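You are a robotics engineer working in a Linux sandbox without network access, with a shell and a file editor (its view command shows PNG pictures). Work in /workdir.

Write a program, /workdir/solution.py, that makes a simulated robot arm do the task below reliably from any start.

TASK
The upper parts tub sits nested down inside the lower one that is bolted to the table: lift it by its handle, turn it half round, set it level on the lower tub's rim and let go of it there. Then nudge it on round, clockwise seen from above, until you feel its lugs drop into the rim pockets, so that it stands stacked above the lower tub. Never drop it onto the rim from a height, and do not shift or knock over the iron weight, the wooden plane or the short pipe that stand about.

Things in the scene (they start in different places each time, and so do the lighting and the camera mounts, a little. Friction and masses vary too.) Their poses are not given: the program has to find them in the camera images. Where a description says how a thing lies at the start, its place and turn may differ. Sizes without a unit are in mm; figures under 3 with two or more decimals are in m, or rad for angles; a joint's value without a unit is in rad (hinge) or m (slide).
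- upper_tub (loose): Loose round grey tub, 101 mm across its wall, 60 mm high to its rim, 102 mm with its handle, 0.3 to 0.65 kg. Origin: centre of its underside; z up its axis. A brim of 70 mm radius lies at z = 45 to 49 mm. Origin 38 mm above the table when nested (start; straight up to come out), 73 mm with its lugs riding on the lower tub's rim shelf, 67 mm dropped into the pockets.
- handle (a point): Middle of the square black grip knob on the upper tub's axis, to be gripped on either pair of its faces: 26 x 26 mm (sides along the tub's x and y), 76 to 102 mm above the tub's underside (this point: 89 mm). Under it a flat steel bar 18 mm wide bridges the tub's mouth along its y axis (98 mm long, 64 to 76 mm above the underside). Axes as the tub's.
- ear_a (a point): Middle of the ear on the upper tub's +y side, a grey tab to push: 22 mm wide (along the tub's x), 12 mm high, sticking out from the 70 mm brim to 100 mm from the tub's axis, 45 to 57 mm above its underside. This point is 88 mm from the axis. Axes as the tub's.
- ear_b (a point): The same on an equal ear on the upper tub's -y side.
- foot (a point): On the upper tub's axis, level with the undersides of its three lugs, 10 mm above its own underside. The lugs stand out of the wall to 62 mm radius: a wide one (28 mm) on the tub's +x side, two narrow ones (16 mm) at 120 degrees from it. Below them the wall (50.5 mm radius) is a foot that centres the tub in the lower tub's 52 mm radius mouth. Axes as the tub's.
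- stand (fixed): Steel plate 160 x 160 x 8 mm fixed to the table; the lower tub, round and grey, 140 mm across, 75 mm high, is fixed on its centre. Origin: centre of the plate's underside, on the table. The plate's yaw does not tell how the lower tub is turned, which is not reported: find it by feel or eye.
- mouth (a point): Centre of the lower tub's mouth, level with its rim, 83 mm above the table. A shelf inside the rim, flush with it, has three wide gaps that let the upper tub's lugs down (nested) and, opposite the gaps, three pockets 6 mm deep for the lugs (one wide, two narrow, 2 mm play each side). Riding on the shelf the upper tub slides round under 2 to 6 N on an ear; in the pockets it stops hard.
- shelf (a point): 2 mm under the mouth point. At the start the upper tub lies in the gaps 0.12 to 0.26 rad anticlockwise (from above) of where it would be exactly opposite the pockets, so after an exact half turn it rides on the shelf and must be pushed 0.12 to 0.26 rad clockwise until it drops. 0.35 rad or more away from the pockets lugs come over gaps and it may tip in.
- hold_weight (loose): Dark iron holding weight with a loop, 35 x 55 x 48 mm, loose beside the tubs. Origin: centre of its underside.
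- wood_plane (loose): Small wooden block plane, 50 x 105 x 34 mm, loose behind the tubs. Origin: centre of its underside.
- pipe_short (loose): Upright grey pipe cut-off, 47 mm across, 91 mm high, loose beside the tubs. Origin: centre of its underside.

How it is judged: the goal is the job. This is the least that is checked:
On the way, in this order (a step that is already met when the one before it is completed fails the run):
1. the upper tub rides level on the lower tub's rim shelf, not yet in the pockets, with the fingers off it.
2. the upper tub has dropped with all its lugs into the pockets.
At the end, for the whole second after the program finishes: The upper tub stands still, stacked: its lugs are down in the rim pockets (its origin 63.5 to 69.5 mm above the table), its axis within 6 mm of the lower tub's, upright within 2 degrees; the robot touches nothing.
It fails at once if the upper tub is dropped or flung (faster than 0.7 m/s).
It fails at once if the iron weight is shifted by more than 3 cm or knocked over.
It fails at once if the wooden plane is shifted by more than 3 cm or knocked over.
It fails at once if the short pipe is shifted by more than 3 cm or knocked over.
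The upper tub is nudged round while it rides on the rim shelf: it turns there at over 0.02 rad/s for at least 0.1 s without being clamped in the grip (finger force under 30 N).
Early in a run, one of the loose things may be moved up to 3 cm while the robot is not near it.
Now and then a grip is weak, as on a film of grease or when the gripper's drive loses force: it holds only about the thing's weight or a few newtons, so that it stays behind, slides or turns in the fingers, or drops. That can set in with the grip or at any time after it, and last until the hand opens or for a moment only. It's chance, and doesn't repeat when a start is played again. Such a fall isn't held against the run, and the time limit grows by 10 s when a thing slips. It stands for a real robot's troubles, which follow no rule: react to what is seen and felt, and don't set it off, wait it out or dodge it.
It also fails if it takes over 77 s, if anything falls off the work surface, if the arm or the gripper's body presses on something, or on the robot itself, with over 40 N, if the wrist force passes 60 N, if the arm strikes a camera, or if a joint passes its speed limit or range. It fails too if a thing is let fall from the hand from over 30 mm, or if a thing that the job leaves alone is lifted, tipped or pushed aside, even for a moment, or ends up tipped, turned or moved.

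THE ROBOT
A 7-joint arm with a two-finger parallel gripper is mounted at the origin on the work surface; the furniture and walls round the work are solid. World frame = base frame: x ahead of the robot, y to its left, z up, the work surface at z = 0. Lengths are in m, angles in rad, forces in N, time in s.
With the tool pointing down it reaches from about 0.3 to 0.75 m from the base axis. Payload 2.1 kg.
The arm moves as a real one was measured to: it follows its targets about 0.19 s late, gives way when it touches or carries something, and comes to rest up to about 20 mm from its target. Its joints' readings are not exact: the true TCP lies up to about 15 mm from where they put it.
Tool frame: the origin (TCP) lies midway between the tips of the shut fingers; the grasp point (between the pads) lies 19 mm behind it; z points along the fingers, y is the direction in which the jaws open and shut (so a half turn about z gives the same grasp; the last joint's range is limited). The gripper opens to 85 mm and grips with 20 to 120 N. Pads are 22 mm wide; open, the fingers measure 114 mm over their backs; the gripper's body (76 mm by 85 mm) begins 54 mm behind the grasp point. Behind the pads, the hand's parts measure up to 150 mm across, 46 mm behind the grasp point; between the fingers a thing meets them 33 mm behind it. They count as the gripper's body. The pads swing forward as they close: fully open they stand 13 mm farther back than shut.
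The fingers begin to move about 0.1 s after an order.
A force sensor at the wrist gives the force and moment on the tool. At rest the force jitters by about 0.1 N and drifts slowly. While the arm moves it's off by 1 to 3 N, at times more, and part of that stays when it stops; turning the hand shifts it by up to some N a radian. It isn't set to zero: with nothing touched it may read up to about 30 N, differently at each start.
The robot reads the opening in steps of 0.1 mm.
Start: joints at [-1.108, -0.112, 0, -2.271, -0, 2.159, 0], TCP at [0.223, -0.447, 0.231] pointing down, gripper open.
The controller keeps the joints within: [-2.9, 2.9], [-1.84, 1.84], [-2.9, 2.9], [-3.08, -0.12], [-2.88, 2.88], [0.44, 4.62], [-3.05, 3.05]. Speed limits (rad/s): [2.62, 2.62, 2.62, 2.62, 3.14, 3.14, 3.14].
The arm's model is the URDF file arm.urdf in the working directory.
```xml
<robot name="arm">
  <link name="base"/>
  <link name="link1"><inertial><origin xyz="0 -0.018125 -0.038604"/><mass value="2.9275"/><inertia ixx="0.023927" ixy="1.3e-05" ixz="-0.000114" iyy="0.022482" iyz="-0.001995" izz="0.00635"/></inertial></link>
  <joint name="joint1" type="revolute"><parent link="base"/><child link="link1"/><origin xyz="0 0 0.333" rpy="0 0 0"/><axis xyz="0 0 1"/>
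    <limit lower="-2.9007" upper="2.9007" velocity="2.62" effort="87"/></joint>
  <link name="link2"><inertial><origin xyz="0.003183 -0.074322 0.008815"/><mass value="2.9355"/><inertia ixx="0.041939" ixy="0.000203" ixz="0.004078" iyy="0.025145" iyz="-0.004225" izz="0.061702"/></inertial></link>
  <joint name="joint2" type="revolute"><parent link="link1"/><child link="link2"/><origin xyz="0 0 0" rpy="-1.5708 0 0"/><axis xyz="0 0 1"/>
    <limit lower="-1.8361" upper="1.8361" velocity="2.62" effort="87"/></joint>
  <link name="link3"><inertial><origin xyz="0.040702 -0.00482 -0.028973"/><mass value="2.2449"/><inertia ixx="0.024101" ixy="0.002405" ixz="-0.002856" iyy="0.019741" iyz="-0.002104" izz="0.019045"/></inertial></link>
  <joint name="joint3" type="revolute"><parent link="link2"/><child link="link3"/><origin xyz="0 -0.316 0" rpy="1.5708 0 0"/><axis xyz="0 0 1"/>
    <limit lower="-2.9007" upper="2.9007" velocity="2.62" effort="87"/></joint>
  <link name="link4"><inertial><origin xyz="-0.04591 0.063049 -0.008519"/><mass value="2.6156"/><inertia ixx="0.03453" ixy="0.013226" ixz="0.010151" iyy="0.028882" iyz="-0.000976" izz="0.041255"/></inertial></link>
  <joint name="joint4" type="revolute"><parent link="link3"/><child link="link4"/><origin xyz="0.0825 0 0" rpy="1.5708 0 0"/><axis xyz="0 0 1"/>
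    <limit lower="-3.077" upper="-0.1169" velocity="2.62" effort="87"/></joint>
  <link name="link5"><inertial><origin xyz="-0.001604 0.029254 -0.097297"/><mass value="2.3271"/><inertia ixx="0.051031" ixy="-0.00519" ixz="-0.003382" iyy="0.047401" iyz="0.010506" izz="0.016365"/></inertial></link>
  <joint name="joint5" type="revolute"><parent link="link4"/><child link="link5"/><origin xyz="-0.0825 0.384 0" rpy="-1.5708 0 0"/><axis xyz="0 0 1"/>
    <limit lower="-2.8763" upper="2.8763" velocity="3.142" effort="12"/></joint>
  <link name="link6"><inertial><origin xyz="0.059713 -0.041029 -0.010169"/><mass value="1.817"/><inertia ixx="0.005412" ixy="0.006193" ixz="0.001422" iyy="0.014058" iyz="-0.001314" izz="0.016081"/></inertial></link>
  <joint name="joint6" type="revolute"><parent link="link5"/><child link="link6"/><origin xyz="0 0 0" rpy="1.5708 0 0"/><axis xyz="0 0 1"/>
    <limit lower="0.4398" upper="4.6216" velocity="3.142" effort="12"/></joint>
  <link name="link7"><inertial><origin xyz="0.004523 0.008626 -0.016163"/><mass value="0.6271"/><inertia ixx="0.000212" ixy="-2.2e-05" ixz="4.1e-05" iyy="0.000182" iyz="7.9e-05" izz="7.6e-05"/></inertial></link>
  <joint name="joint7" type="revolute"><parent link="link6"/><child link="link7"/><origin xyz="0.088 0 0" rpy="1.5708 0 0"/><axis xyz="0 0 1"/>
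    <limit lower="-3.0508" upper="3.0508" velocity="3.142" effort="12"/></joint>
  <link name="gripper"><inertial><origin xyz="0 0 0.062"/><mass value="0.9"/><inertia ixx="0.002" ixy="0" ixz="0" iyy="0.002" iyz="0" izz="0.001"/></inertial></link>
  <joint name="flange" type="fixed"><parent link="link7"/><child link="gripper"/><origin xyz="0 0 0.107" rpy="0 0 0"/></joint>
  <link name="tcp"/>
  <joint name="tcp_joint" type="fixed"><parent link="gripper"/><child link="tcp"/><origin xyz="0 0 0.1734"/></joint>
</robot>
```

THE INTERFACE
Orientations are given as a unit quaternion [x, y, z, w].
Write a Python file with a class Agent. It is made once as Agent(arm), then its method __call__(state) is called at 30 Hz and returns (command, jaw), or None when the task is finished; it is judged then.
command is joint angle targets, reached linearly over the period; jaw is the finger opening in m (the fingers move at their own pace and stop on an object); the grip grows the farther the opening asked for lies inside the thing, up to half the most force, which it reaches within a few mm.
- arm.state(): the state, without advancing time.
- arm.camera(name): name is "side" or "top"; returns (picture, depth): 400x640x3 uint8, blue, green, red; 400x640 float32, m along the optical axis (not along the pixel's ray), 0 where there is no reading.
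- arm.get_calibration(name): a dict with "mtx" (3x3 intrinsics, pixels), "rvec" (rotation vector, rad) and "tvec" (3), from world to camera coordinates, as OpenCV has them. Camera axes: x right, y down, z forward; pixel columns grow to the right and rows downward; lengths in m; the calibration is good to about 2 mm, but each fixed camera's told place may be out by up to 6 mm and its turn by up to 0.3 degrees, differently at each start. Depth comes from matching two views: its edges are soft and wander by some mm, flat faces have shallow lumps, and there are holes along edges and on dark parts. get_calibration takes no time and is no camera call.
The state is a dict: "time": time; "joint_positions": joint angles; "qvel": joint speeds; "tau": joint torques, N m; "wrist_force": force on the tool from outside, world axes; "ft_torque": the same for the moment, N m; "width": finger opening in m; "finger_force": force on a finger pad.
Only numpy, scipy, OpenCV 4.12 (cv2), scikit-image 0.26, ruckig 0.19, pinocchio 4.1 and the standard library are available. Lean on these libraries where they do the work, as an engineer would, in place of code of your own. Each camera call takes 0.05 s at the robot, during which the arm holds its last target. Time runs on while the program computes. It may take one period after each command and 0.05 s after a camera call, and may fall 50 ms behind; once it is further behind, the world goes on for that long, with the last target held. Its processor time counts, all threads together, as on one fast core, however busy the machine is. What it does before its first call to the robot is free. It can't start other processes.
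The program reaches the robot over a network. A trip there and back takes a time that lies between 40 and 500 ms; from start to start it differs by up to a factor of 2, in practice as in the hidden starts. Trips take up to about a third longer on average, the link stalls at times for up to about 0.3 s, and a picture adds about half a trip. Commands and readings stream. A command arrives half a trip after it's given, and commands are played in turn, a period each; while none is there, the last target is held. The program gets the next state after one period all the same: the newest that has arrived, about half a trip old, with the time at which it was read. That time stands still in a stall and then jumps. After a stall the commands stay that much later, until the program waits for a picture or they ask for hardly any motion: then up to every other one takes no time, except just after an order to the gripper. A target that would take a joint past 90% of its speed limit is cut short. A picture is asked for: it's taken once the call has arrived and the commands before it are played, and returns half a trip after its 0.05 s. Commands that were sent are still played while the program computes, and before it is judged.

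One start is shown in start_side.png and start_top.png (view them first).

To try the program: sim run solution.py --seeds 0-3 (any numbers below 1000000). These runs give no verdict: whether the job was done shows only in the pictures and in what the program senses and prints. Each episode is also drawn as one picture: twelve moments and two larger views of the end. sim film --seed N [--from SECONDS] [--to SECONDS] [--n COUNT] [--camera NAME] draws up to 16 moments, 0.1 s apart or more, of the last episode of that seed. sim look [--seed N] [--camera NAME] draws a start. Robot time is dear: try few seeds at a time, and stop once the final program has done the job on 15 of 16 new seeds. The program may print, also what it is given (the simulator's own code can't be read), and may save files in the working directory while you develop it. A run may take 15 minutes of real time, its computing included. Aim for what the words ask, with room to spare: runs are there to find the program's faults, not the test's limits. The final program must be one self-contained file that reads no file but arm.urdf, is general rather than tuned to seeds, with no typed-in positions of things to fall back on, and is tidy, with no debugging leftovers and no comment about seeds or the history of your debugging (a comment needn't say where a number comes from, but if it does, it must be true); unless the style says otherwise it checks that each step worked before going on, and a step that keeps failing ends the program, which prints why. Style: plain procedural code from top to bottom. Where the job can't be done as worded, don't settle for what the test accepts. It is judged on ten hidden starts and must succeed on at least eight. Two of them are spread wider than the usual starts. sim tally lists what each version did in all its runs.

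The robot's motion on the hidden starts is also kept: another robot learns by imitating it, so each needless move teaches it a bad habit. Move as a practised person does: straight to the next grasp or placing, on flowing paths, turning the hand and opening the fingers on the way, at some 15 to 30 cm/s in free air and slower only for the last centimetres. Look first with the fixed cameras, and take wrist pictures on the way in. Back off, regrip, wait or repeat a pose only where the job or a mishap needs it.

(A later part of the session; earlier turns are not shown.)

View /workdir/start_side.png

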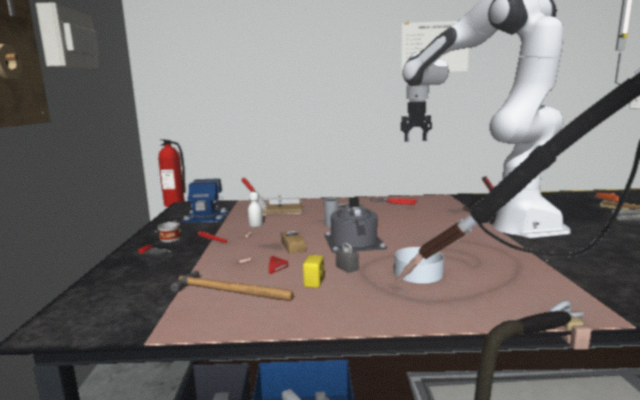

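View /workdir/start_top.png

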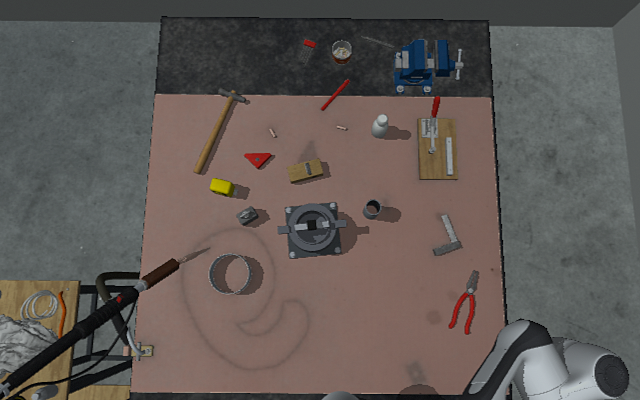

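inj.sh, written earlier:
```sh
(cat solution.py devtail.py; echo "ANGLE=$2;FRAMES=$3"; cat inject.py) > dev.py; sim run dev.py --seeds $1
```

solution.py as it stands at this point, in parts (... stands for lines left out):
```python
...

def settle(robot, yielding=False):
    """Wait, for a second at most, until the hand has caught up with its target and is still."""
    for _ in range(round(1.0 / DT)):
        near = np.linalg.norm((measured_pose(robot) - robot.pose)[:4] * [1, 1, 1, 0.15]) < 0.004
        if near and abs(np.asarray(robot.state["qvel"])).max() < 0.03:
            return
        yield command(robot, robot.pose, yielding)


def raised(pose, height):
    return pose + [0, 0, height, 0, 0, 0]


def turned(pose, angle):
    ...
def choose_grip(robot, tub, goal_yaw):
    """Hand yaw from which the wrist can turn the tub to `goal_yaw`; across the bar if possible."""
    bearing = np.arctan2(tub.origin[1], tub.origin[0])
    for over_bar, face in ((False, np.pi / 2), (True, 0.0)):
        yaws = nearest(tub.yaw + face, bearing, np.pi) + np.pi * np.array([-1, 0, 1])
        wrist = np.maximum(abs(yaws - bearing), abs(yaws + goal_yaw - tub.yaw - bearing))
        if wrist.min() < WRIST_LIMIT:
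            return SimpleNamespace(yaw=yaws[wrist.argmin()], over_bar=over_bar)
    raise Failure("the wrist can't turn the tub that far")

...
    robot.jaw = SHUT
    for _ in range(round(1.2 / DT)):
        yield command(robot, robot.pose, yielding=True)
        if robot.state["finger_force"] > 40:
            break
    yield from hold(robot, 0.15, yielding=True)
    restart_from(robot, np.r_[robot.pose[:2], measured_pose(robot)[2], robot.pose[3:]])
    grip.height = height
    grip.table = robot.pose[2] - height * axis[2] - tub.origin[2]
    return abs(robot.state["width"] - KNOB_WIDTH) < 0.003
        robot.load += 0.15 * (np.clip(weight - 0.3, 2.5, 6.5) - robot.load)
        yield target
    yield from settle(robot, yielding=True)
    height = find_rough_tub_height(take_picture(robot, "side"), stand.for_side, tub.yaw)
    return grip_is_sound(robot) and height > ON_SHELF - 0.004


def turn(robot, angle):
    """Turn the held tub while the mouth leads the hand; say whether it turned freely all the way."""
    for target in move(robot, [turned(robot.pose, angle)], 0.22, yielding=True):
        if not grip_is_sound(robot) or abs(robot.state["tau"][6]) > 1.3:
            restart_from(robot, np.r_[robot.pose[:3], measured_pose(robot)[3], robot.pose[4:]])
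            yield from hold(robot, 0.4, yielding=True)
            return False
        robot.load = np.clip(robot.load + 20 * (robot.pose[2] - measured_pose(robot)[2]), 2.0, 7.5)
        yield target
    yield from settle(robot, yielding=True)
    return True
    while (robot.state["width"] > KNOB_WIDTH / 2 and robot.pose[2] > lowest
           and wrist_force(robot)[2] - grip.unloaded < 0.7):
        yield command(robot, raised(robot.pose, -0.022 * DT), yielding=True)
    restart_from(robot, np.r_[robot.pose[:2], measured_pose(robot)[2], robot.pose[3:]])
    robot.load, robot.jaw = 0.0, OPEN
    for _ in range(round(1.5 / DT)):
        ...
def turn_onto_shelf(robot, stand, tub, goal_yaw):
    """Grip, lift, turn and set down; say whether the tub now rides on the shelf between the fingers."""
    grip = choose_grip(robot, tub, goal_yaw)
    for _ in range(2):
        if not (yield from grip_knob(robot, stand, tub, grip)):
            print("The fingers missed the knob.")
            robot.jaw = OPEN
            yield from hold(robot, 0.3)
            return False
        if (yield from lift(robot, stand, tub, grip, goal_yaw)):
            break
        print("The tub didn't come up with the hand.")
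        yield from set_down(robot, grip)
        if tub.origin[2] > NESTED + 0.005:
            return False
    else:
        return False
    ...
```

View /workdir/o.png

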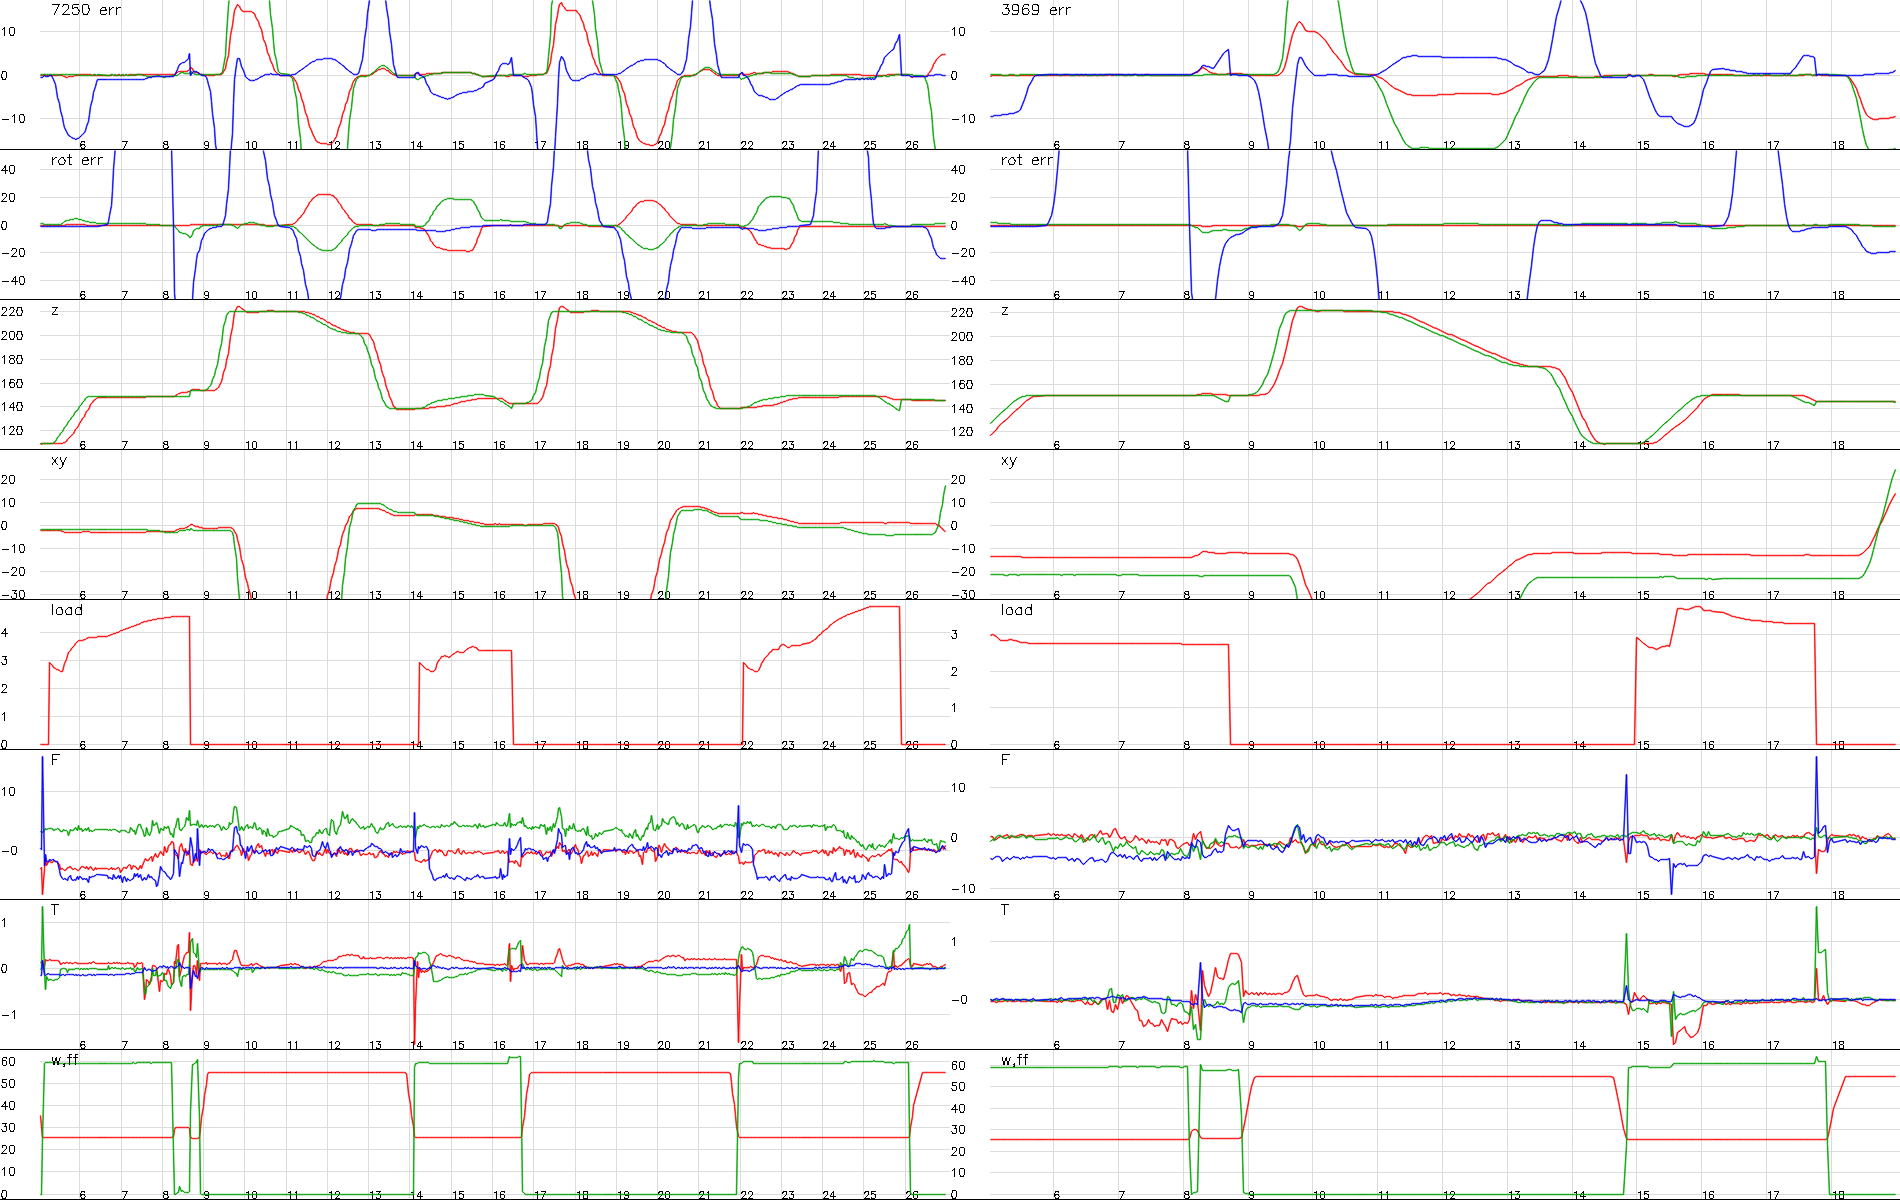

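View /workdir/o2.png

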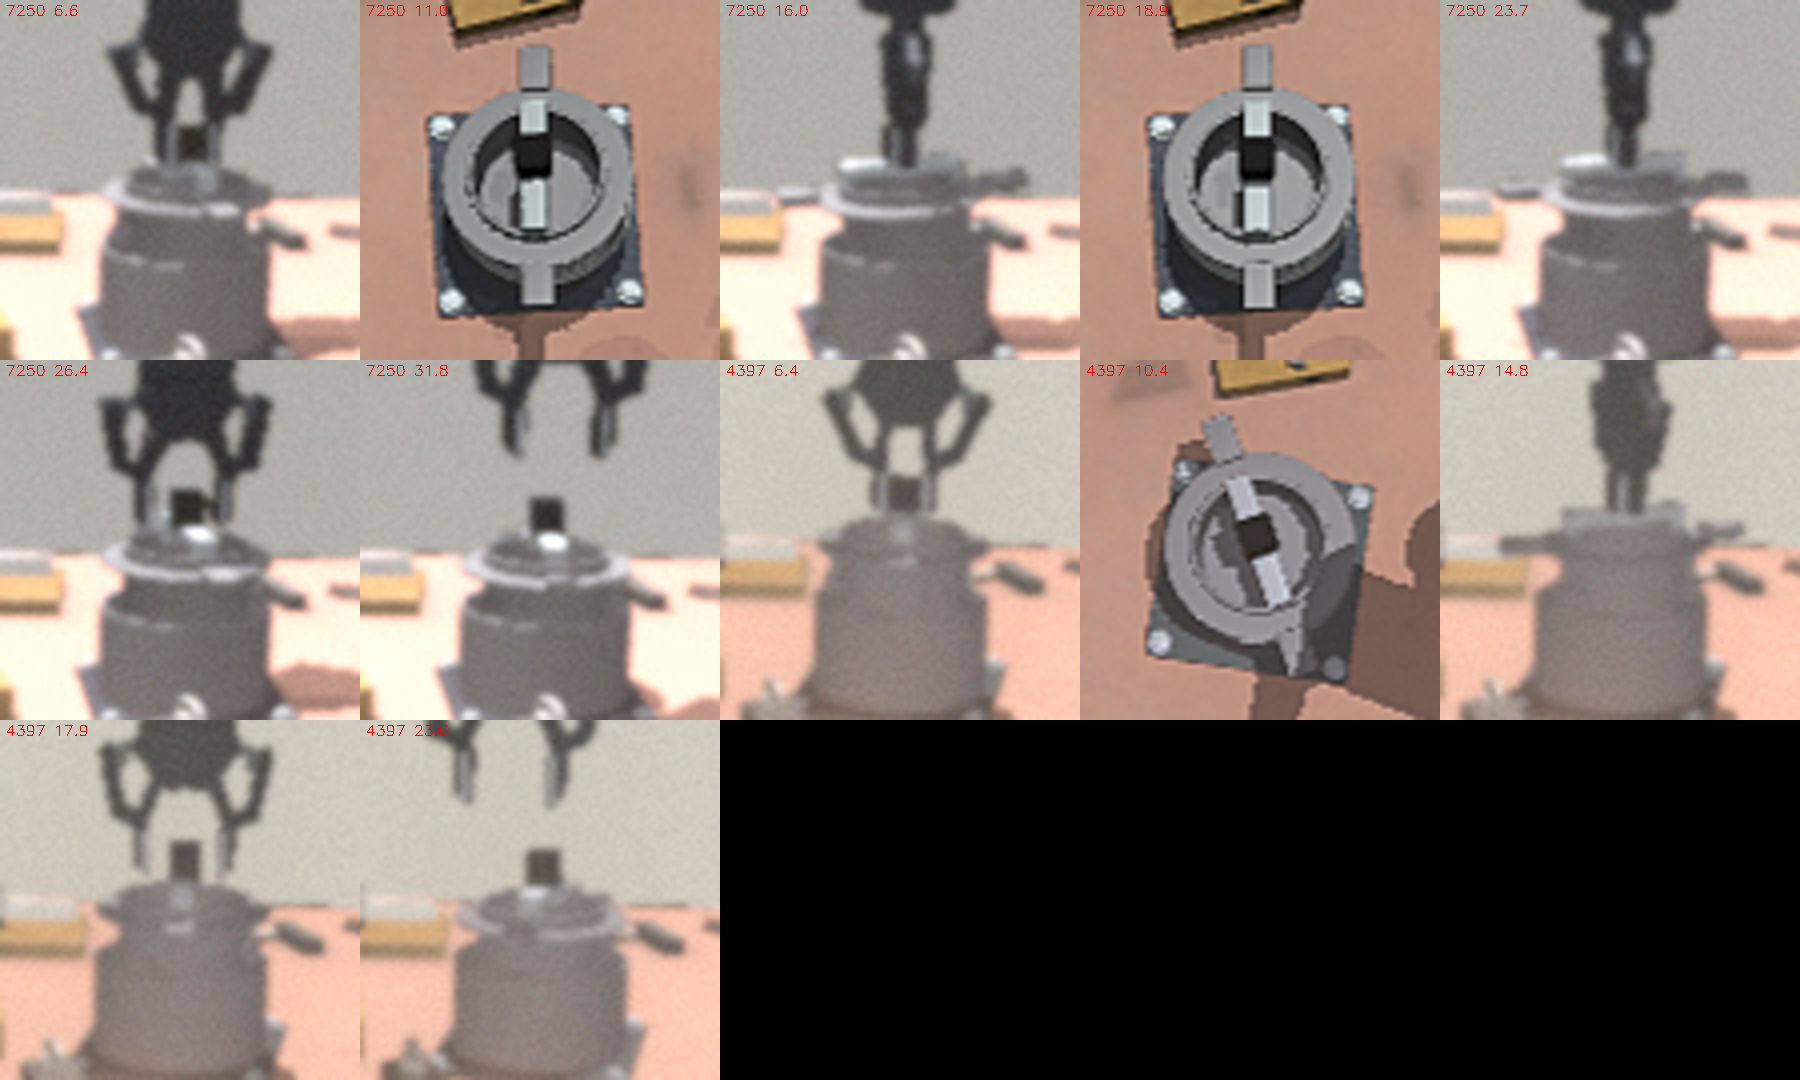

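```bash
cd /workdir; python3 - <<'E'
s=open('solution.py').read()
def R(a,b):
    global s
    assert s.count(a)==1,a
    s=s.replace(a,b)
R('''        if wrist.min() < WRIST_LIMIT:
            return SimpleNamespace(yaw=yaws[wrist.argmin()], over_bar=over_bar)''','''        yaws = yaws[wrist < WRIST_LIMIT]
        if len(yaws):
            return SimpleNamespace(yaw=yaws[abs(yaws - robot.pose[3]).argmin()], over_bar=over_bar)''')
R('''        if robot.state["finger_force"] > 40:
            break
    yield from hold(robot, 0.15, yielding=True)''','''        if robot.state["width"] < KNOB_WIDTH + 0.003:
            break
    yield from hold(robot, 0.2, yielding=True)''')
R('''    height = find_rough_tub_height(take_picture(robot, "side"), stand.for_side, tub.yaw)
    return grip_is_sound(robot) and height > ON_SHELF - 0.004
''','''    for _ in range(round(1.0 / DT)):
        if abs(trim_load(robot)) < 0.0012:
            break
        yield command(robot, robot.pose, yielding=True)
    return grip_is_sound(robot)


def seen_lifted(robot, stand, tub):
    return find_rough_tub_height(take_picture(robot, "side"), stand.for_side, tub.yaw) > ON_SHELF - 0.004
''')
R('''def lift(''','''def trim_load(robot):
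    """Correct the weight that is fed forward by how far the hand sags; return the sag."""
    sag = robot.pose[2] - measured_pose(robot)[2]
    robot.load = np.clip(robot.load + 25 * sag, 2.0, 7.5)
    return sag


def lift(''')
R('''        if not grip_is_sound(robot) or abs(robot.state["tau"][6]) > 1.3:
            restart_from(robot, np.r_[robot.pose[:3], measured_pose(robot)[3], robot.pose[4:]])
''','''        caught = abs(robot.state["tau"][6]) > 1.3
        if caught or not grip_is_sound(robot):
            restart_from(robot, turned(robot.pose, measured_pose(robot)[3] - robot.pose[3] if caught else 0.0))
''')
R('''        robot.load = np.clip(robot.load + 20 * (robot.pose[2] - measured_pose(robot)[2]), 2.0, 7.5)
''','''        trim_load(robot)
''')
R('''    for _ in range(2):
''','''    nested = tub.origin[2] < NESTED + 0.005
    for regrip in (False, True):
''')
R('''        if (yield from lift(robot, stand, tub, grip, goal_yaw)):
            break
''','''        held = yield from lift(robot, stand, tub, grip, goal_yaw)
        # The outline is a rough gauge, so it may cost one regrip only; the turn feels a tub that hangs low.
        if held and (regrip or not nested or seen_lifted(robot, stand, tub)):
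            break
''')
R('''        if tub.origin[2] > NESTED + 0.005:
''','''        if not nested:
''')
R('''    restart_from(robot, np.r_[robot.pose[:2], measured_pose(robot)[2], robot.pose[3:]])
    grip.height''','''    restart_from(robot, raised(robot.pose, measured_pose(robot)[2] - robot.pose[2]))
    grip.height''')
R('''    restart_from(robot, np.r_[robot.pose[:2], measured_pose(robot)[2], robot.pose[3:]])
''','''    restart_from(robot, raised(robot.pose, measured_pose(robot)[2] - robot.pose[2]))
''')
open('solution.py','w').write(s)
E
sh inj.sh 12 0.75 12; sh inj.sh 13 2.15 3
# forced test of the other pair of knob faces
sed 's/((False, np.pi \/ 2), (True, 0.0))/((True, 0.0), (False, np.pi \/ 2))/' solution.py | cat - devtail.py > dev.py; sim run dev.py --seeds 4; cat solution.py
```

```text
seed 12: ran (24.89 s)
  peaks (forces smoothed over 0.04 s; joint_speed as a share of its limit): {'wrist_N': 9.73, 'joint_speed': 0.47}
  printed:
    0.11 find_tub {'origin': [0.5439, 0.0734, 0.0355], 'yaw': -0.3587, 'lean': [0.0, 0.0]} 
    3.34 survey {'for_top': [0.5439, 0.0734, 0.0], 'for_side': [0.5482, 0.0674, -0.0026], 'for_arm': [0.5463, 0.0617, 0.0014]} [543.9, 73.2, 180.1, 1213.2, -0.2, -0.9]
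    4.94 grip_knob True [546.1, 61.9, 110.0, 1211.1, -0.3, 0.2]
    6.08 lift True [545.9, 61.8, 149.4, 1211.1, -0.4, 0.6]
    6.22 find_rough_tub_height 0.07800000000000004 
    7.58 turn False [547.5, 62.4, 154.1, 172.6, 0.6, -7.6]
    8.05 set_down None [548.5, 61.7, 154.3, 173.9, -0.9, -3.4]
    The tub slipped or caught while it was turned.
    9.96 find_tub {'origin': [0.5427, 0.0735, 0.0708], 'yaw': -1.3844, 'lean': [0.0, 0.0]} 
    10.09 find_tub_height 0.0735 
    13.16 grip_knob True [545.0, 61.8, 145.8, 186.3, -0.6, -0.1]
    14.69 lift True [545.2, 61.8, 149.6, 186.3, -0.7, 0.4]
    16.79 turn True [546.2, 61.5, 151.1, -1932.8, -0.5, -2.1]
    17.76 set_down None [546.2, 61.9, 146.1, -1930.3, -0.4, -0.5]
    17.89 find_tub_height 0.0745 
    23.57 find_tub_height 0.065 
    23.57 nudge True [603.5, 132.7, 220.6, -2071.9, -0.2, -0.3]
    The tub is stacked.
    data/r_2563.pkl
seed 12 drawn, picture: /workdir/pics/film_25_12.png
1 run
seed 13: ran (26.14 s)
  peaks (forces smoothed over 0.04 s; joint_speed as a share of its limit): {'wrist_N': 12.99, 'joint_speed': 0.47}
  printed:
    0.12 find_tub {'origin': [0.6295, 0.0671, 0.0376], 'yaw': -0.3339, 'lean': [0.0, 0.0]} 
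    3.55 survey {'for_top': [0.6295, 0.0671, 0.0], 'for_side': [0.6266, 0.0695, -0.0002], 'for_arm': [0.6284, 0.0556, 0.0038]} [629.3, 66.9, 180.2, 1238.1, -0.1, -0.7]
    5.18 grip_knob True [627.6, 55.9, 112.5, 1236.0, -0.2, 2.1]
    6.32 lift True [627.4, 55.9, 151.7, 1236.0, -0.1, 0.6]
    6.47 find_rough_tub_height 0.07800000000000004 
    8.81 turn False [631.0, 55.7, 161.6, -1209.8, 1.1, -15.3]
    9.28 set_down None [629.1, 55.5, 161.9, -1207.3, -0.2, -0.9]
    The tub slipped or caught while it was turned.
    11.30 find_tub {'origin': [0.6301, 0.0677, 0.0373], 'yaw': -2.6095, 'lean': [0.0, 0.0]} 
    14.53 grip_knob True [628.4, 55.5, 112.4, -1038.9, -0.4, 1.6]
    15.67 lift True [627.6, 55.4, 151.4, -1038.9, -0.3, 0.6]
    15.82 find_rough_tub_height 0.07800000000000004 
    17.06 turn True [627.6, 55.4, 151.7, -1909.3, -0.3, 0.5]
    17.82 set_down None [627.5, 55.4, 147.7, -1906.2, -0.3, 0.3]
    17.98 find_tub_height 0.0755 
    24.81 find_tub_height 0.066 
    24.81 nudge True [685.5, 126.6, 222.6, -2071.4, 0.2, 0.1]
    The tub is stacked.
    data/r_1621.pkl
seed 13 drawn, picture: /workdir/pics/film_26_13.png
1 run
seed 4: ran (21.47 s)
  peaks (forces smoothed over 0.04 s; joint_speed as a share of its limit): {'wrist_N': 9.56, 'joint_speed': 0.47}
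  printed:
    0.11 find_tub {'origin': [0.5678, 0.0456, 0.0363], 'yaw': -0.3881, 'lean': [0.0, 0.0]} 
    3.82 survey {'for_top': [0.5678, 0.0456, 0.0], 'for_side': [0.5761, 0.0438, -0.0067], 'for_arm': [0.5726, 0.032, 0.0033]} [567.7, 45.3, 180.1, 2755.6, -0.1, -0.8]
    5.72 grip_knob True [573.8, 35.9, 122.2, 2756.1, 2.4, -3.0]
    7.05 lift True [573.8, 35.3, 162.6, 2754.7, -0.7, -0.3]
    7.36 find_rough_tub_height 0.07800000000000004 
    10.16 turn True [575.5, 32.9, 161.8, -391.3, -1.0, -0.6]
    10.82 set_down None [575.9, 33.3, 158.3, -389.1, -0.5, -0.7]
    12.77 find_tub {'origin': [0.5669, 0.0461, 0.0709], 'yaw': -0.3874, 'lean': [0.0, 0.0]} 
    12.90 find_tub_height 0.072 
    20.14 find_tub_height 0.0665 
    20.14 nudge True [633.1, 104.9, 222.3, -2081.6, 1.2, 0.0]
    The tub is stacked.
    data/r_4434.pkl
seed 4 drawn, picture: /workdir/pics/film_27_4.png
1 run
"""Stack the nested upper tub on the lower one.

The top camera finds the tub. The side camera measures the hand against it, which cancels the
errors of the joint readings and of the camera mounts. The tub is lifted until its lugs clear the
shelf while its foot is still guided by the mouth, turned half round, set down and let go. One open
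finger then pushes an ear clockwise until the tub stops hard.

Motions are generators that yield one (joint targets, jaw) command per period. A hand pose is
[x, y, z, yaw, lean about x, lean about y] of the TCP, with the fingers down at no lean.
"""
from collections import deque
from types import SimpleNamespace

import cv2
import numpy as np
import pinocchio as pin
import ruckig
from scipy import ndimage, optimize

DT = 1 / 30
UP = np.array([0.0, 0.0, 1.0])

# Heights of the upper tub's origin above the table.
NESTED, ON_SHELF, STACKED, CARRIED = 0.038, 0.073, 0.067, 0.078
# Sizes in the upper tub's frame.
BRIM_RADIUS, BRIM_TOP, KNOB_TOP, KNOB_WIDTH, EAR_WIDTH = 0.070, 0.049, 0.102, 0.026, 0.022
GRIP_HEIGHT, GRIP_HEIGHT_OVER_BAR, PUSH_HEIGHT, PUSH_RADIUS = 0.071, 0.080, 0.036, 0.090
# The hand.
OPEN, SHUT = 0.055, 0.0
FLANGE_TO_TCP, BODY_RADIUS = 0.1734, 0.0375
WRIST_LIMIT = 2.95
# Against the tubs, the side camera's depth puts the table too high and the hand too far away.
SIDE_LEVEL_BIAS, SIDE_RANGE_BIAS = 0.005, 0.003
# The pockets lie about this far clockwise of the exact half turn.
POCKETS_AHEAD = 0.19
LAST_TRY_AT = 60.0

# The arm's servo acts as joint springs plus a Cartesian spring at the flange, against dry friction.
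JOINT_STIFFNESS = np.diag([40.0, 30, 50, 25, 35, 25, 10])
JOINT_DAMPING = np.diag([4.0, 6, 5, 5, 3, 2, 1])
FLANGE_STIFFNESS = np.diag([400.0, 400, 400, 15, 15, 15])
FLANGE_DAMPING = np.diag([37.0, 37, 37, 2, 2, 2])
FRICTION = np.array([0.68, 1.12, 0.66, 0.92, 0.74, 0.82, 0.43])
ROTOR_INERTIA = np.array([0.18, 0.21, 0.2, 0.08, 0.17, 0.06, 0.03])
# What the servo's own gravity compensation leaves over: constant torques and a share of the hand.
TORQUE_BIAS = np.array([-0.13, -0.03, -0.15, -0.3, 0.07, -0.04, 0.04])
SPARE_MASS, SPARE_MASS_CENTRE = 0.278, np.array([-0.079, 0.025, 0.066])
MOVING_JOINTS = [0, 1, 3, 5, 6, 4]

MODEL = pin.buildModelFromUrdf("arm.urdf")
# The real hand hangs pitched a little more than the joint readings say.
MODEL.jointPlacements[6].rotation = MODEL.jointPlacements[6].rotation @ pin.exp3(-0.018 * UP)
DATA = MODEL.createData()
TCP, FLANGE = MODEL.getFrameId("tcp"), MODEL.getFrameId("gripper")


class Failure(Exception):
    """The job can't be carried on."""


# ---------------------------------------------------------------- geometry

def turn_z(angle):
    return pin.exp3(angle * UP)


def nearest(angle, near, period):
    """The angle equal to `angle` modulo `period` that lies closest to `near`."""
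    return near + (angle - near + period / 2) % period - period / 2


def leaning(lean):
    return pin.exp3(np.append(lean, 0.0))


def hand_rotation(pose):
    return leaning(pose[4:]) @ turn_z(pose[3]) @ np.diag([1.0, -1.0, -1.0])


def jacobian(q, frame):
    return pin.computeFrameJacobian(MODEL, DATA, q, frame, pin.LOCAL_WORLD_ALIGNED).copy()


def hand_pose(q):
    pin.framesForwardKinematics(MODEL, DATA, q)
    position, rotation = DATA.oMf[TCP].translation, DATA.oMf[TCP].rotation
    yaw = nearest(np.arctan2(rotation[1, 0], rotation[0, 0]), q[0] + q[2] - q[6], 2 * np.pi)
    return np.r_[position, yaw, rotation[1, 2], -rotation[0, 2]]


def joints_for(pose, q):
    """Inverse kinematics near `q`, with the elbow's swivel left as it is."""
    q = q.copy()
    for _ in range(3):
        pin.framesForwardKinematics(MODEL, DATA, q)
        tcp = DATA.oMf[TCP]
        error = np.r_[pose[:3] - tcp.translation, pin.log3(hand_rotation(pose) @ tcp.rotation.T)]
        q[MOVING_JOINTS] += np.linalg.solve(jacobian(q, TCP)[:, MOVING_JOINTS], error)
    return q


# ---------------------------------------------------------------- vision

def take_picture(robot, name):
    """Colour image, world points and calibration of one camera."""
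    colour, depth = robot.arm.camera(name)
    calibration = robot.arm.get_calibration(name)
    robot.state = robot.arm.state()
    mtx, shift = np.asarray(calibration["mtx"]), np.ravel(calibration["tvec"])
    rotation = cv2.Rodrigues(np.asarray(calibration["rvec"], float))[0]
    rows, columns = np.nonzero((depth > 0) & (depth < 2.0))
    rays = np.c_[columns, rows, np.ones(len(rows))] @ np.linalg.inv(mtx).T
    points = (rays * depth[rows, columns, None] - shift) @ rotation
    return SimpleNamespace(colour=colour.astype(np.float32), points=points, mtx=mtx,
                           rotation=rotation, shift=shift, eye=-rotation.T @ shift)


def project(picture, points):
    """Pixel (row, column) of world points."""
    pixels = (points @ picture.rotation.T + picture.shift) @ picture.mtx.T
    return pixels[..., 1::-1] / pixels[..., 2:]


def sample(image, pixels):
    return ndimage.map_coordinates(image, np.moveaxis(pixels, -1, 0), order=1, mode="nearest")


def table_level(points, centre):
    """Height at which a camera sees the table round the tubs."""
    distance = np.linalg.norm(points[:, :2] - centre, axis=1)
    return np.median(points[(distance > 0.12) & (distance < 0.25) & (abs(points[:, 2]) < 0.03), 2])


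def tub_outline():
    """Points and tangents along the upper edges of the brim, ears, bar and knob."""
    angles = np.linspace(0, 2 * np.pi, 60, endpoint=False)
    angles = angles[abs(np.cos(angles)) > 0.25]
    points = [(70 * np.cos(a), 70 * np.sin(a), 49) for a in angles]
    tangents = [(-np.sin(a), np.cos(a), 0) for a in angles]
    edges = [((-11, 100, 57), (11, 100, 57), 5), ((-13, 13, 102), (13, 13, 102), 5),
             ((13, -13, 102), (13, 13, 102), 5)]
    for side in (1, -1):
        edges += [((11 * side, 72, 57), (11 * side, 99, 57), 9),
                  ((9 * side, 18, 76), (9 * side, 47, 76), 8)]
    for start, end, count in edges:
        for half in (np.array([1, 1, 1]), np.array([-1, -1, 1])):
            a, b = half * start, half * end
            points += list(np.linspace(a, b, 2 * count + 1)[1::2])
            tangents += [(b - a) / np.linalg.norm(b - a)] * count
    return np.array(points) / 1000, np.array(tangents)


OUTLINE, OUTLINE_TANGENTS = tub_outline()


def edge_image(picture):
    return cv2.GaussianBlur(np.log(picture.colour + 15), (0, 0), 0.7)


def outline_contrast(picture, image, origin, rotation):
    """How strongly the image changes across the outline of a tub in this pose."""
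    points = origin + OUTLINE @ rotation.T
    pixels = project(picture, points)
    along = project(picture, points + 0.001 * OUTLINE_TANGENTS @ rotation.T) - pixels
    across = 0.7 * along[:, ::-1] * [1, -1] / np.linalg.norm(along, axis=1, keepdims=True)
    step = np.array([sample(image[..., k], pixels + across) - sample(image[..., k], pixels - across)
                     for k in range(3)])
    hue_step = step - step.mean(axis=0)
    return np.sqrt(np.linalg.norm(step, axis=0) + 3 * np.linalg.norm(hue_step, axis=0)).mean()


def find_ring(points):
    """Centre of the free-standing raised ring that the brim makes, or None."""
    cell, low, high = 0.003, np.array([0.15, -0.6]), np.array([0.9, 0.6])
    level = np.median(points[abs(points[:, 2]) < 0.03, 2])
    raised = points[abs(points[:, 2] - level - 0.105) < 0.045]
    grid = np.histogram2d(*raised[:, :2].T, np.rint((high - low) / cell).astype(int), np.c_[low, high])[0]
    radius = np.hypot(*np.mgrid[-34:35, -34:35]) * cell
    ring, surround = (radius > 0.05) & (radius < BRIM_RADIUS), (radius > 0.076) & (radius < 0.1)
    score = cv2.filter2D(np.minimum(grid, 1), -1, ring / ring.sum() - surround / surround.sum())
    if score.max() < 0.4:
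        return None
    return low + (np.array(np.unravel_index(score.argmax(), score.shape)) + 0.5) * cell


def find_tub(robot):
    """The upper tub from above: origin (z above the table), yaw modulo pi, and lean; or None."""
    picture = take_picture(robot, "top")
    centre = find_ring(picture.points)
    if centre is None:
        return None
    level = table_level(picture.points, centre)
    points = picture.points - np.append(centre, level)
    points = points[abs(points[:, 2] - 0.11) < 0.055]
    radius = np.hypot(points[:, 0], points[:, 1])

    brim = points[(radius > 0.054) & (radius < 0.064)]
    plane = optimize.least_squares(lambda p: p[0] + brim[:, :2] @ p[1:] - brim[:, 2],
                                   [np.median(brim[:, 2]), 0, 0], loss="cauchy", f_scale=0.004).x
    lean = np.arctan([plane[2], -plane[1]])
    if np.linalg.norm(lean) < 0.06:
        lean = np.zeros(2)
    origin = np.append(centre, plane[0]) - BRIM_TOP * leaning(lean) @ UP

    ears = points[(radius > 0.078) & (radius < 0.1) & (abs(points[:, 2] - plane[0] - points[:, :2] @ plane[1:]) < 0.02)]
    if len(ears) < 15:
        return None
    yaw = np.angle(np.exp(2j * np.arctan2(ears[:, 1], ears[:, 0])).sum()) / 2 - np.pi / 2

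    image = edge_image(picture)
    fit = optimize.minimize(
        lambda p: -outline_contrast(picture, image, origin + [p[0], p[1], level],
                                    leaning(lean) @ turn_z(yaw + p[2] / BRIM_RADIUS)),
        np.zeros(3), method="Nelder-Mead",
        options=dict(initial_simplex=0.002 * np.eye(4, 3, -1), xatol=1e-4, fatol=1e-3)).x
    return SimpleNamespace(origin=origin + [fit[0], fit[1], 0], yaw=yaw + fit[2] / BRIM_RADIUS, lean=lean)


def fit_cylinder(picture, centre, radius, bottom, top):
    """Axis (x, y) of an upright cylinder near `centre`, from its face to the camera; or None."""
    band = picture.points[(picture.points[:, 2] > bottom) & (picture.points[:, 2] < top), :2]
    for reach in (0.035, 0.012):
        offsets = band - centre
        face = band[(np.linalg.norm(offsets, axis=1) < radius + reach) & (offsets @ (picture.eye[:2] - centre) > -0.015)]
        if len(face) < 40:
            return None
        centre = optimize.least_squares(lambda c: np.linalg.norm(face - c, axis=1) - radius, centre,
                                        bounds=(centre - reach, centre + reach), x_scale=0.003,
                                        loss="cauchy", f_scale=0.003).x
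    return centre


def find_stand(picture, centre):
    """Where the side camera sees the lower tub's axis meet the table, or None."""
    level = table_level(picture.points, centre) - SIDE_LEVEL_BIAS
    axis = fit_cylinder(picture, centre, BRIM_RADIUS, level + 0.03, level + 0.075)
    return None if axis is None else np.append(axis, level)


def find_hand_offset(picture, pose):
    """Where the side camera sees the gripper's black body, less where the joints put it; or None."""
    flange = pose[:3] - FLANGE_TO_TCP * hand_rotation(pose)[:, 2]
    toward = np.append(picture.eye[:2] - flange[:2], 0.0)
    toward /= np.linalg.norm(toward)
    sideways = np.cross(toward, UP)
    across, heights = np.arange(-80, 81) / 1000, np.arange(-80, 36) / 1000
    patch = flange + BODY_RADIUS * toward + across[None, :, None] * sideways + heights[:, None, None] * UP
    grey = sample(picture.colour.mean(axis=2), project(picture, patch))
    dark = grey < np.percentile(grey, [10, 70]).mean()
< truncated lines 316-398 >
...obot.jaw


def restart_from(robot, pose):
    """Drop the motion under way and take `pose`, where the hand has got to, as the target."""
    robot.pose, robot.speed = pose, np.zeros(7)
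    robot.q = joints_for(pose, robot.q)
    robot.recent.extend([robot.q] * robot.recent.maxlen)


def path(poses, speed, rounding=0.015):
    """One pose per period along a smooth path through `poses`, with its corners rounded."""
    poses = np.array(poses)
    metres = np.array([1, 1, 1, 0.15, 0.4, 0.4])
    marks = np.r_[0, np.cumsum(np.linalg.norm(np.diff(poses, axis=0) * metres, axis=1) + 1e-6)]
    knots = np.linspace(0, marks[-1], 400)
    line = np.array([np.interp(knots, marks, column) for column in poses.T]).T
    sigma = min(rounding / 2 / knots[1], 80)
    line = np.pad(line, ((399, 399), (0, 0)), "reflect", reflect_type="odd")
    line = ndimage.gaussian_filter1d(line, sigma, axis=0)[399:-399]

    request, timing = ruckig.InputParameter(1), ruckig.Trajectory(1)
    request.current_position, request.target_position = [0.0], [marks[-1]]
    request.max_velocity, request.max_acceleration, request.max_jerk = [speed], [0.6], [3.0]
    ruckig.Ruckig(1).calculate(request, timing)
    times = np.linspace(0, timing.duration, int(timing.duration / DT) + 2)[1:]
    progress = [timing.at_time(t)[0][0] for t in times]
    return np.array([np.interp(progress, knots, column) for column in line.T]).T


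def move(robot, poses, speed, rounding=0.015, yielding=False, trouble=None):
    """Go through `poses`; stop short, and return False, as soon as `trouble()` is true."""
    start = robot.pose
    for step in np.diff([start, *path([start, *poses], speed, rounding)], axis=0):
        if trouble and trouble():
            return False
        yield command(robot, robot.pose + step, yielding)
    return True


def hold(robot, seconds, yielding=False):
    for _ in range(round(seconds / DT)):
        yield command(robot, robot.pose, yielding)


def settle(robot, yielding=False):
    """Wait, for a second at most, until the hand has caught up with its target and is still."""
    for _ in range(round(1.0 / DT)):
        near = np.linalg.norm((measured_pose(robot) - robot.pose)[:4] * [1, 1, 1, 0.15]) < 0.004
        if near and abs(np.asarray(robot.state["qvel"])).max() < 0.03:
            return
        yield command(robot, robot.pose, yielding)


def raised(pose, height):
    return pose + [0, 0, height, 0, 0, 0]


def turned(pose, angle):
    return pose + [0, 0, 0, angle, 0, 0]


def come_down(robot, poses, speed):
    """Go through `poses` and settle; return False if the fingers land on something."""
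    free = wrist_force(robot)[2]

    def landed():
        return wrist_force(robot)[2] - free > 6.0

    if not (yield from move(robot, poses, speed, 0.028, trouble=landed)):
        return False
    yield from settle(robot)
    return not landed() and measured_pose(robot)[2] - robot.pose[2] < 0.005


# ---------------------------------------------------------------- the steps of the job

def look_from_above(robot):
    for _ in range(3):
        tub = find_tub(robot)
        if tub is not None:
            return tub
    raise Failure("the top camera doesn't show the upper tub on the stand")


def choose_grip(robot, tub, goal_yaw):
    """Hand yaw from which the wrist can turn the tub to `goal_yaw`; across the bar if possible."""
    bearing = np.arctan2(tub.origin[1], tub.origin[0])
    for over_bar, face in ((False, np.pi / 2), (True, 0.0)):
        yaws = nearest(tub.yaw + face, bearing, np.pi) + np.pi * np.array([-1, 0, 1])
        wrist = np.maximum(abs(yaws - bearing), abs(yaws + goal_yaw - tub.yaw - bearing))
        yaws = yaws[wrist < WRIST_LIMIT]
        if len(yaws):
            return SimpleNamespace(yaw=yaws[abs(yaws - robot.pose[3]).argmin()], over_bar=over_bar)
    raise Failure("the wrist can't turn the tub that far")


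def survey(robot, tub, goal_yaw):
    """Bring the open hand over the knob and measure from the side where the stand lies for the arm."""
    robot.jaw = OPEN
    yaw = choose_grip(robot, tub, goal_yaw).yaw
    yield from move(robot, [np.r_[tub.origin[:2], NESTED + KNOB_TOP + 0.04, yaw, 0, 0]], 0.3)
    yield from settle(robot)
    for _ in range(3):
        picture = take_picture(robot, "side")
        seen = find_stand(picture, tub.origin[:2])
        offset = find_hand_offset(picture, measured_pose(robot))
        if seen is not None and offset is not None and np.linalg.norm((seen - offset)[:2] - tub.origin[:2]) < 0.04:
            return SimpleNamespace(for_top=np.append(tub.origin[:2], 0.0), for_side=seen, for_arm=seen - offset)
    raise Failure("the side camera doesn't show the hand above the tubs")


def grip_is_sound(robot):
    return abs(robot.state["width"] - KNOB_WIDTH) < 0.003 and robot.state["finger_force"] > 30


def grip_knob(robot, stand, tub, grip):
    """Come down along the tub's axis and close on the knob; say whether the fingers found it."""
    axis = leaning(tub.lean) @ UP
    height = GRIP_HEIGHT_OVER_BAR if grip.over_bar else GRIP_HEIGHT
    origin = tub.origin - stand.for_top + stand.for_arm
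    above, at_knob = (np.r_[origin + h * axis, grip.yaw, tub.lean] for h in (KNOB_TOP + 0.008, height))
    route = [above, at_knob] if robot.pose[2] > above[2] else [at_knob]
    if np.linalg.norm((robot.pose - above)[:2]) > 0.05:
        yield from move(robot, [raised(above, 0.025)], 0.3)
    if not (yield from come_down(robot, route, 0.12)):
        return False
    grip.unloaded = wrist_force(robot)[2]
    robot.jaw = SHUT
    for _ in range(round(1.2 / DT)):
        yield command(robot, robot.pose, yielding=True)
        if robot.state["width"] < KNOB_WIDTH + 0.003:
            break
    yield from hold(robot, 0.2, yielding=True)
    restart_from(robot, raised(robot.pose, measured_pose(robot)[2] - robot.pose[2]))
    grip.height = height
    grip.table = robot.pose[2] - height * axis[2] - tub.origin[2]
    return abs(robot.state["width"] - KNOB_WIDTH) < 0.003


def trim_load(robot):
    """Correct the weight that is fed forward by how far the hand sags; return the sag."""
    sag = robot.pose[2] - measured_pose(robot)[2]
    robot.load = np.clip(robot.load + 25 * sag, 2.0, 7.5)
    return sag


def lift(robot, stand, tub, grip, goal_yaw):
    """Raise the tub, level and centred, until its lugs clear the shelf; say whether it came along."""
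    first = raised(robot.pose, 0.005)
    if tub.origin[2] < STACKED - 0.012:
        gap = nearest(goal_yaw + np.pi - POCKETS_AHEAD, tub.yaw, 2 * np.pi / 3)
        first = turned(first, np.clip(tub.yaw, gap - 0.25, gap + 0.25) - tub.yaw)
    off_centre = (tub.origin - stand.for_top + grip.height * leaning(tub.lean) @ UP)[:2]
    top = np.r_[first[:2] - off_centre, max(grip.table + grip.height + CARRIED, first[2]), first[3], 0, 0]

    robot.load = 3.0
    for target in move(robot, [first, top], 0.05, yielding=True):
        weight = grip.unloaded - wrist_force(robot)[2]
        if not grip_is_sound(robot) or weight > 16:
            return False
        robot.load += 0.15 * (np.clip(weight - 0.3, 2.5, 6.5) - robot.load)
        yield target
    yield from settle(robot, yielding=True)
    for _ in range(round(1.0 / DT)):
        if abs(trim_load(robot)) < 0.0012:
            break
        yield command(robot, robot.pose, yielding=True)
    return grip_is_sound(robot)


def seen_lifted(robot, stand, tub):
    return find_rough_tub_height(take_picture(robot, "side"), stand.for_side, tub.yaw) > ON_SHELF - 0.004


def turn(robot, angle):
    """Turn the held tub while the mouth leads the hand; say whether it turned freely all the way."""
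    for target in move(robot, [turned(robot.pose, angle)], 0.22, yielding=True):
        caught = abs(robot.state["tau"][6]) > 1.3
        if caught or not grip_is_sound(robot):
            restart_from(robot, turned(robot.pose, measured_pose(robot)[3] - robot.pose[3] if caught else 0.0))
            yield from hold(robot, 0.4, yielding=True)
            return False
        trim_load(robot)
        yield target
    yield from settle(robot, yielding=True)
    return True


def set_down(robot, grip):
    """Lower the tub, if it is still in the fingers, until it is borne from below, and let go."""
    lowest = grip.table + grip.height + NESTED - 0.015
    while (robot.state["width"] > KNOB_WIDTH / 2 and robot.pose[2] > lowest
           and wrist_force(robot)[2] - grip.unloaded < 0.7):
        yield command(robot, raised(robot.pose, -0.022 * DT), yielding=True)
    restart_from(robot, raised(robot.pose, measured_pose(robot)[2] - robot.pose[2]))
    robot.load, robot.jaw = 0.0, OPEN
    for _ in range(round(1.5 / DT)):
        yield command(robot, robot.pose)
        if robot.state["width"] > KNOB_WIDTH + 0.012:
            return
    raise Failure("the fingers don't open")


def rides_on_shelf(robot, stand, tub):
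    """Check the tub's height from the side; a good reading also refines the table's level."""
    height = find_tub_height(take_picture(robot, "side"), stand.for_side, tub.yaw)
    if height is None or abs(height - ON_SHELF) > 0.0035:
        return False
    stand.for_side[2] += height - ON_SHELF
    return True


def is_stacked_height(height):
    return height is not None and STACKED - 0.005 < height < (STACKED + ON_SHELF) / 2


def turn_onto_shelf(robot, stand, tub, goal_yaw):
    """Grip, lift, turn and set down; say whether the tub now rides on the shelf between the fingers."""
    grip = choose_grip(robot, tub, goal_yaw)
    nested = tub.origin[2] < NESTED + 0.005
    for regrip in (False, True):
        if not (yield from grip_knob(robot, stand, tub, grip)):
            print("The fingers missed the knob.")
            robot.jaw = OPEN
            yield from hold(robot, 0.3)
            return False
        held = yield from lift(robot, stand, tub, grip, goal_yaw)
        # The outline is a rough gauge, so it may cost one regrip only; the turn feels a tub that hangs low.
        if held and (regrip or not nested or seen_lifted(robot, stand, tub)):
            break
        print("The tub didn't come up with the hand.")
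        yield from set_down(robot, grip)
        if not nested:
            return False
    else:
        return False

    before = measured_pose(robot)
    freely = yield from turn(robot, grip.yaw + goal_yaw - tub.yaw - robot.pose[3])
    after = measured_pose(robot)
    tub.yaw += after[3] - grip.yaw
    yield from set_down(robot, grip)
    if not freely:
        print("The tub slipped or caught while it was turned.")
        return False
    stand.for_arm[:2] = (before[:2] + after[:2]) / 2
    return not grip.over_bar and rides_on_shelf(robot, stand, tub)


def nudge(robot, stand, tub, goal_yaw):
    """Straddle an ear, push it clockwise with one finger and rise; say whether the tub is stacked."""
    bearing = np.arctan2(stand.for_arm[1], stand.for_arm[0])
    ear_start = nearest(tub.yaw, 0.0, np.pi)
    hand_start = nearest(tub.yaw + np.pi / 2, robot.pose[3], np.pi)

    def touching(angle):
        """The pose in which a pad lies against the ear once that has turned by `angle`."""
        tcp = turn_z(ear_start + angle) @ [(OPEN - EAR_WIDTH) / 2, PUSH_RADIUS, ON_SHELF + PUSH_HEIGHT]
        yaw = np.clip(hand_start + angle, bearing - WRIST_LIMIT, bearing + WRIST_LIMIT)
        return np.r_[stand.for_arm + tcp, yaw, 0, 0]

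    def reached():
        x, y, _ = turn_z(-ear_start) @ (measured_pose(robot)[:3] - stand.for_arm)
        return np.arctan2((OPEN - EAR_WIDTH) / 2, PUSH_RADIUS) - np.arctan2(x, y)

    angle = 0.1
    over_ear = raised(touching(angle), GRIP_HEIGHT - PUSH_HEIGHT)
    if np.linalg.norm((robot.pose - over_ear)[:2]) > 0.12:
        yield from move(robot, [raised(over_ear, 0.06)], 0.3)
    if not (yield from come_down(robot, [over_ear, touching(angle)], 0.12)):
        print("A finger landed on the tub beside the ear.")
        return False

    free, progress = wrist_force(robot), deque([angle] * 9, 9)
    last = goal_yaw - tub.yaw - 2 * POCKETS_AHEAD
    stopped = False
    while not stopped and progress[-1] > last and angle > last - 0.45:
        angle -= 0.22 * DT
        yield command(robot, touching(angle))
        progress.append(reached())
        force = np.linalg.norm((wrist_force(robot) - free)[:2])
        stopped = force > 14 or (force > 8 and progress[0] - progress[-1] < 0.015)

    tub.yaw += min(progress[-1], 0.0)
    clear = touching(progress[-1] + 0.11)
    yield from move(robot, [clear, raised(clear, 0.11)], 0.18)
    yield from settle(robot)
    height = find_tub_height(take_picture(robot, "side"), stand.for_side, tub.yaw)
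    if stopped and is_stacked_height(height):
        return True
    print("The tub wasn't both felt and seen to drop into the pockets.")
    return False


def look_again(robot, stand, tub):
    """After a mishap: swing out of the top camera's view and find how the tub lies now."""
    clear = np.r_[robot.pose[:2], max(robot.pose[2], stand.for_arm[2] + 0.22), robot.pose[3], 0, 0]
    aside = np.r_[turn_z(-0.42) @ np.append(stand.for_arm[:2], clear[2]), clear[3] - 0.42, 0, 0]
    yield from move(robot, [clear, aside], 0.3, 0.03)
    yield from settle(robot)
    found = look_from_above(robot)
    found.yaw = nearest(found.yaw, tub.yaw, np.pi)
    if not found.lean.any():
        if found.origin[2] < NESTED + 0.008:
            found.origin[2] = NESTED
        else:
            found.origin[2] = find_tub_height(take_picture(robot, "side"), stand.for_side, found.yaw) or found.origin[2]
    return found


def job(robot):
    tub = look_from_above(robot)
    tub.origin[2], tub.lean = NESTED, np.zeros(2)
    goal_yaw = tub.yaw - np.pi
    stand = yield from survey(robot, tub, goal_yaw)

    riding = False
    while robot.state["time"] - robot.started < LAST_TRY_AT:
        riding = riding or (yield from turn_onto_shelf(robot, stand, tub, goal_yaw))
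        if riding and (yield from nudge(robot, stand, tub, goal_yaw)):
            return
        tub = yield from look_again(robot, stand, tub)
        level, to_go = not tub.lean.any(), tub.yaw - goal_yaw
        if riding and level and is_stacked_height(tub.origin[2]) and -0.33 < to_go < -0.07:
            return
        riding = level and abs(tub.origin[2] - ON_SHELF) < 0.0035 and -0.07 < to_go < 0.2
    raise Failure("the tub still isn't stacked and there is no time for another try")


class Agent:
    def __init__(self, arm):
        self.arm = arm
        self.robot = self.steps = None

    def __call__(self, state):
        if self.robot is None:
            self.robot = make_robot(self.arm, state)
            self.steps = job(self.robot)
        self.robot.state = state
        self.robot.forces.append(np.array(state["wrist_force"]))
        try:
            return next(self.steps)
        except StopIteration:
            print("The tub is stacked.")
        except Failure as failure:
            print("Giving up:", failure)
        return None
```

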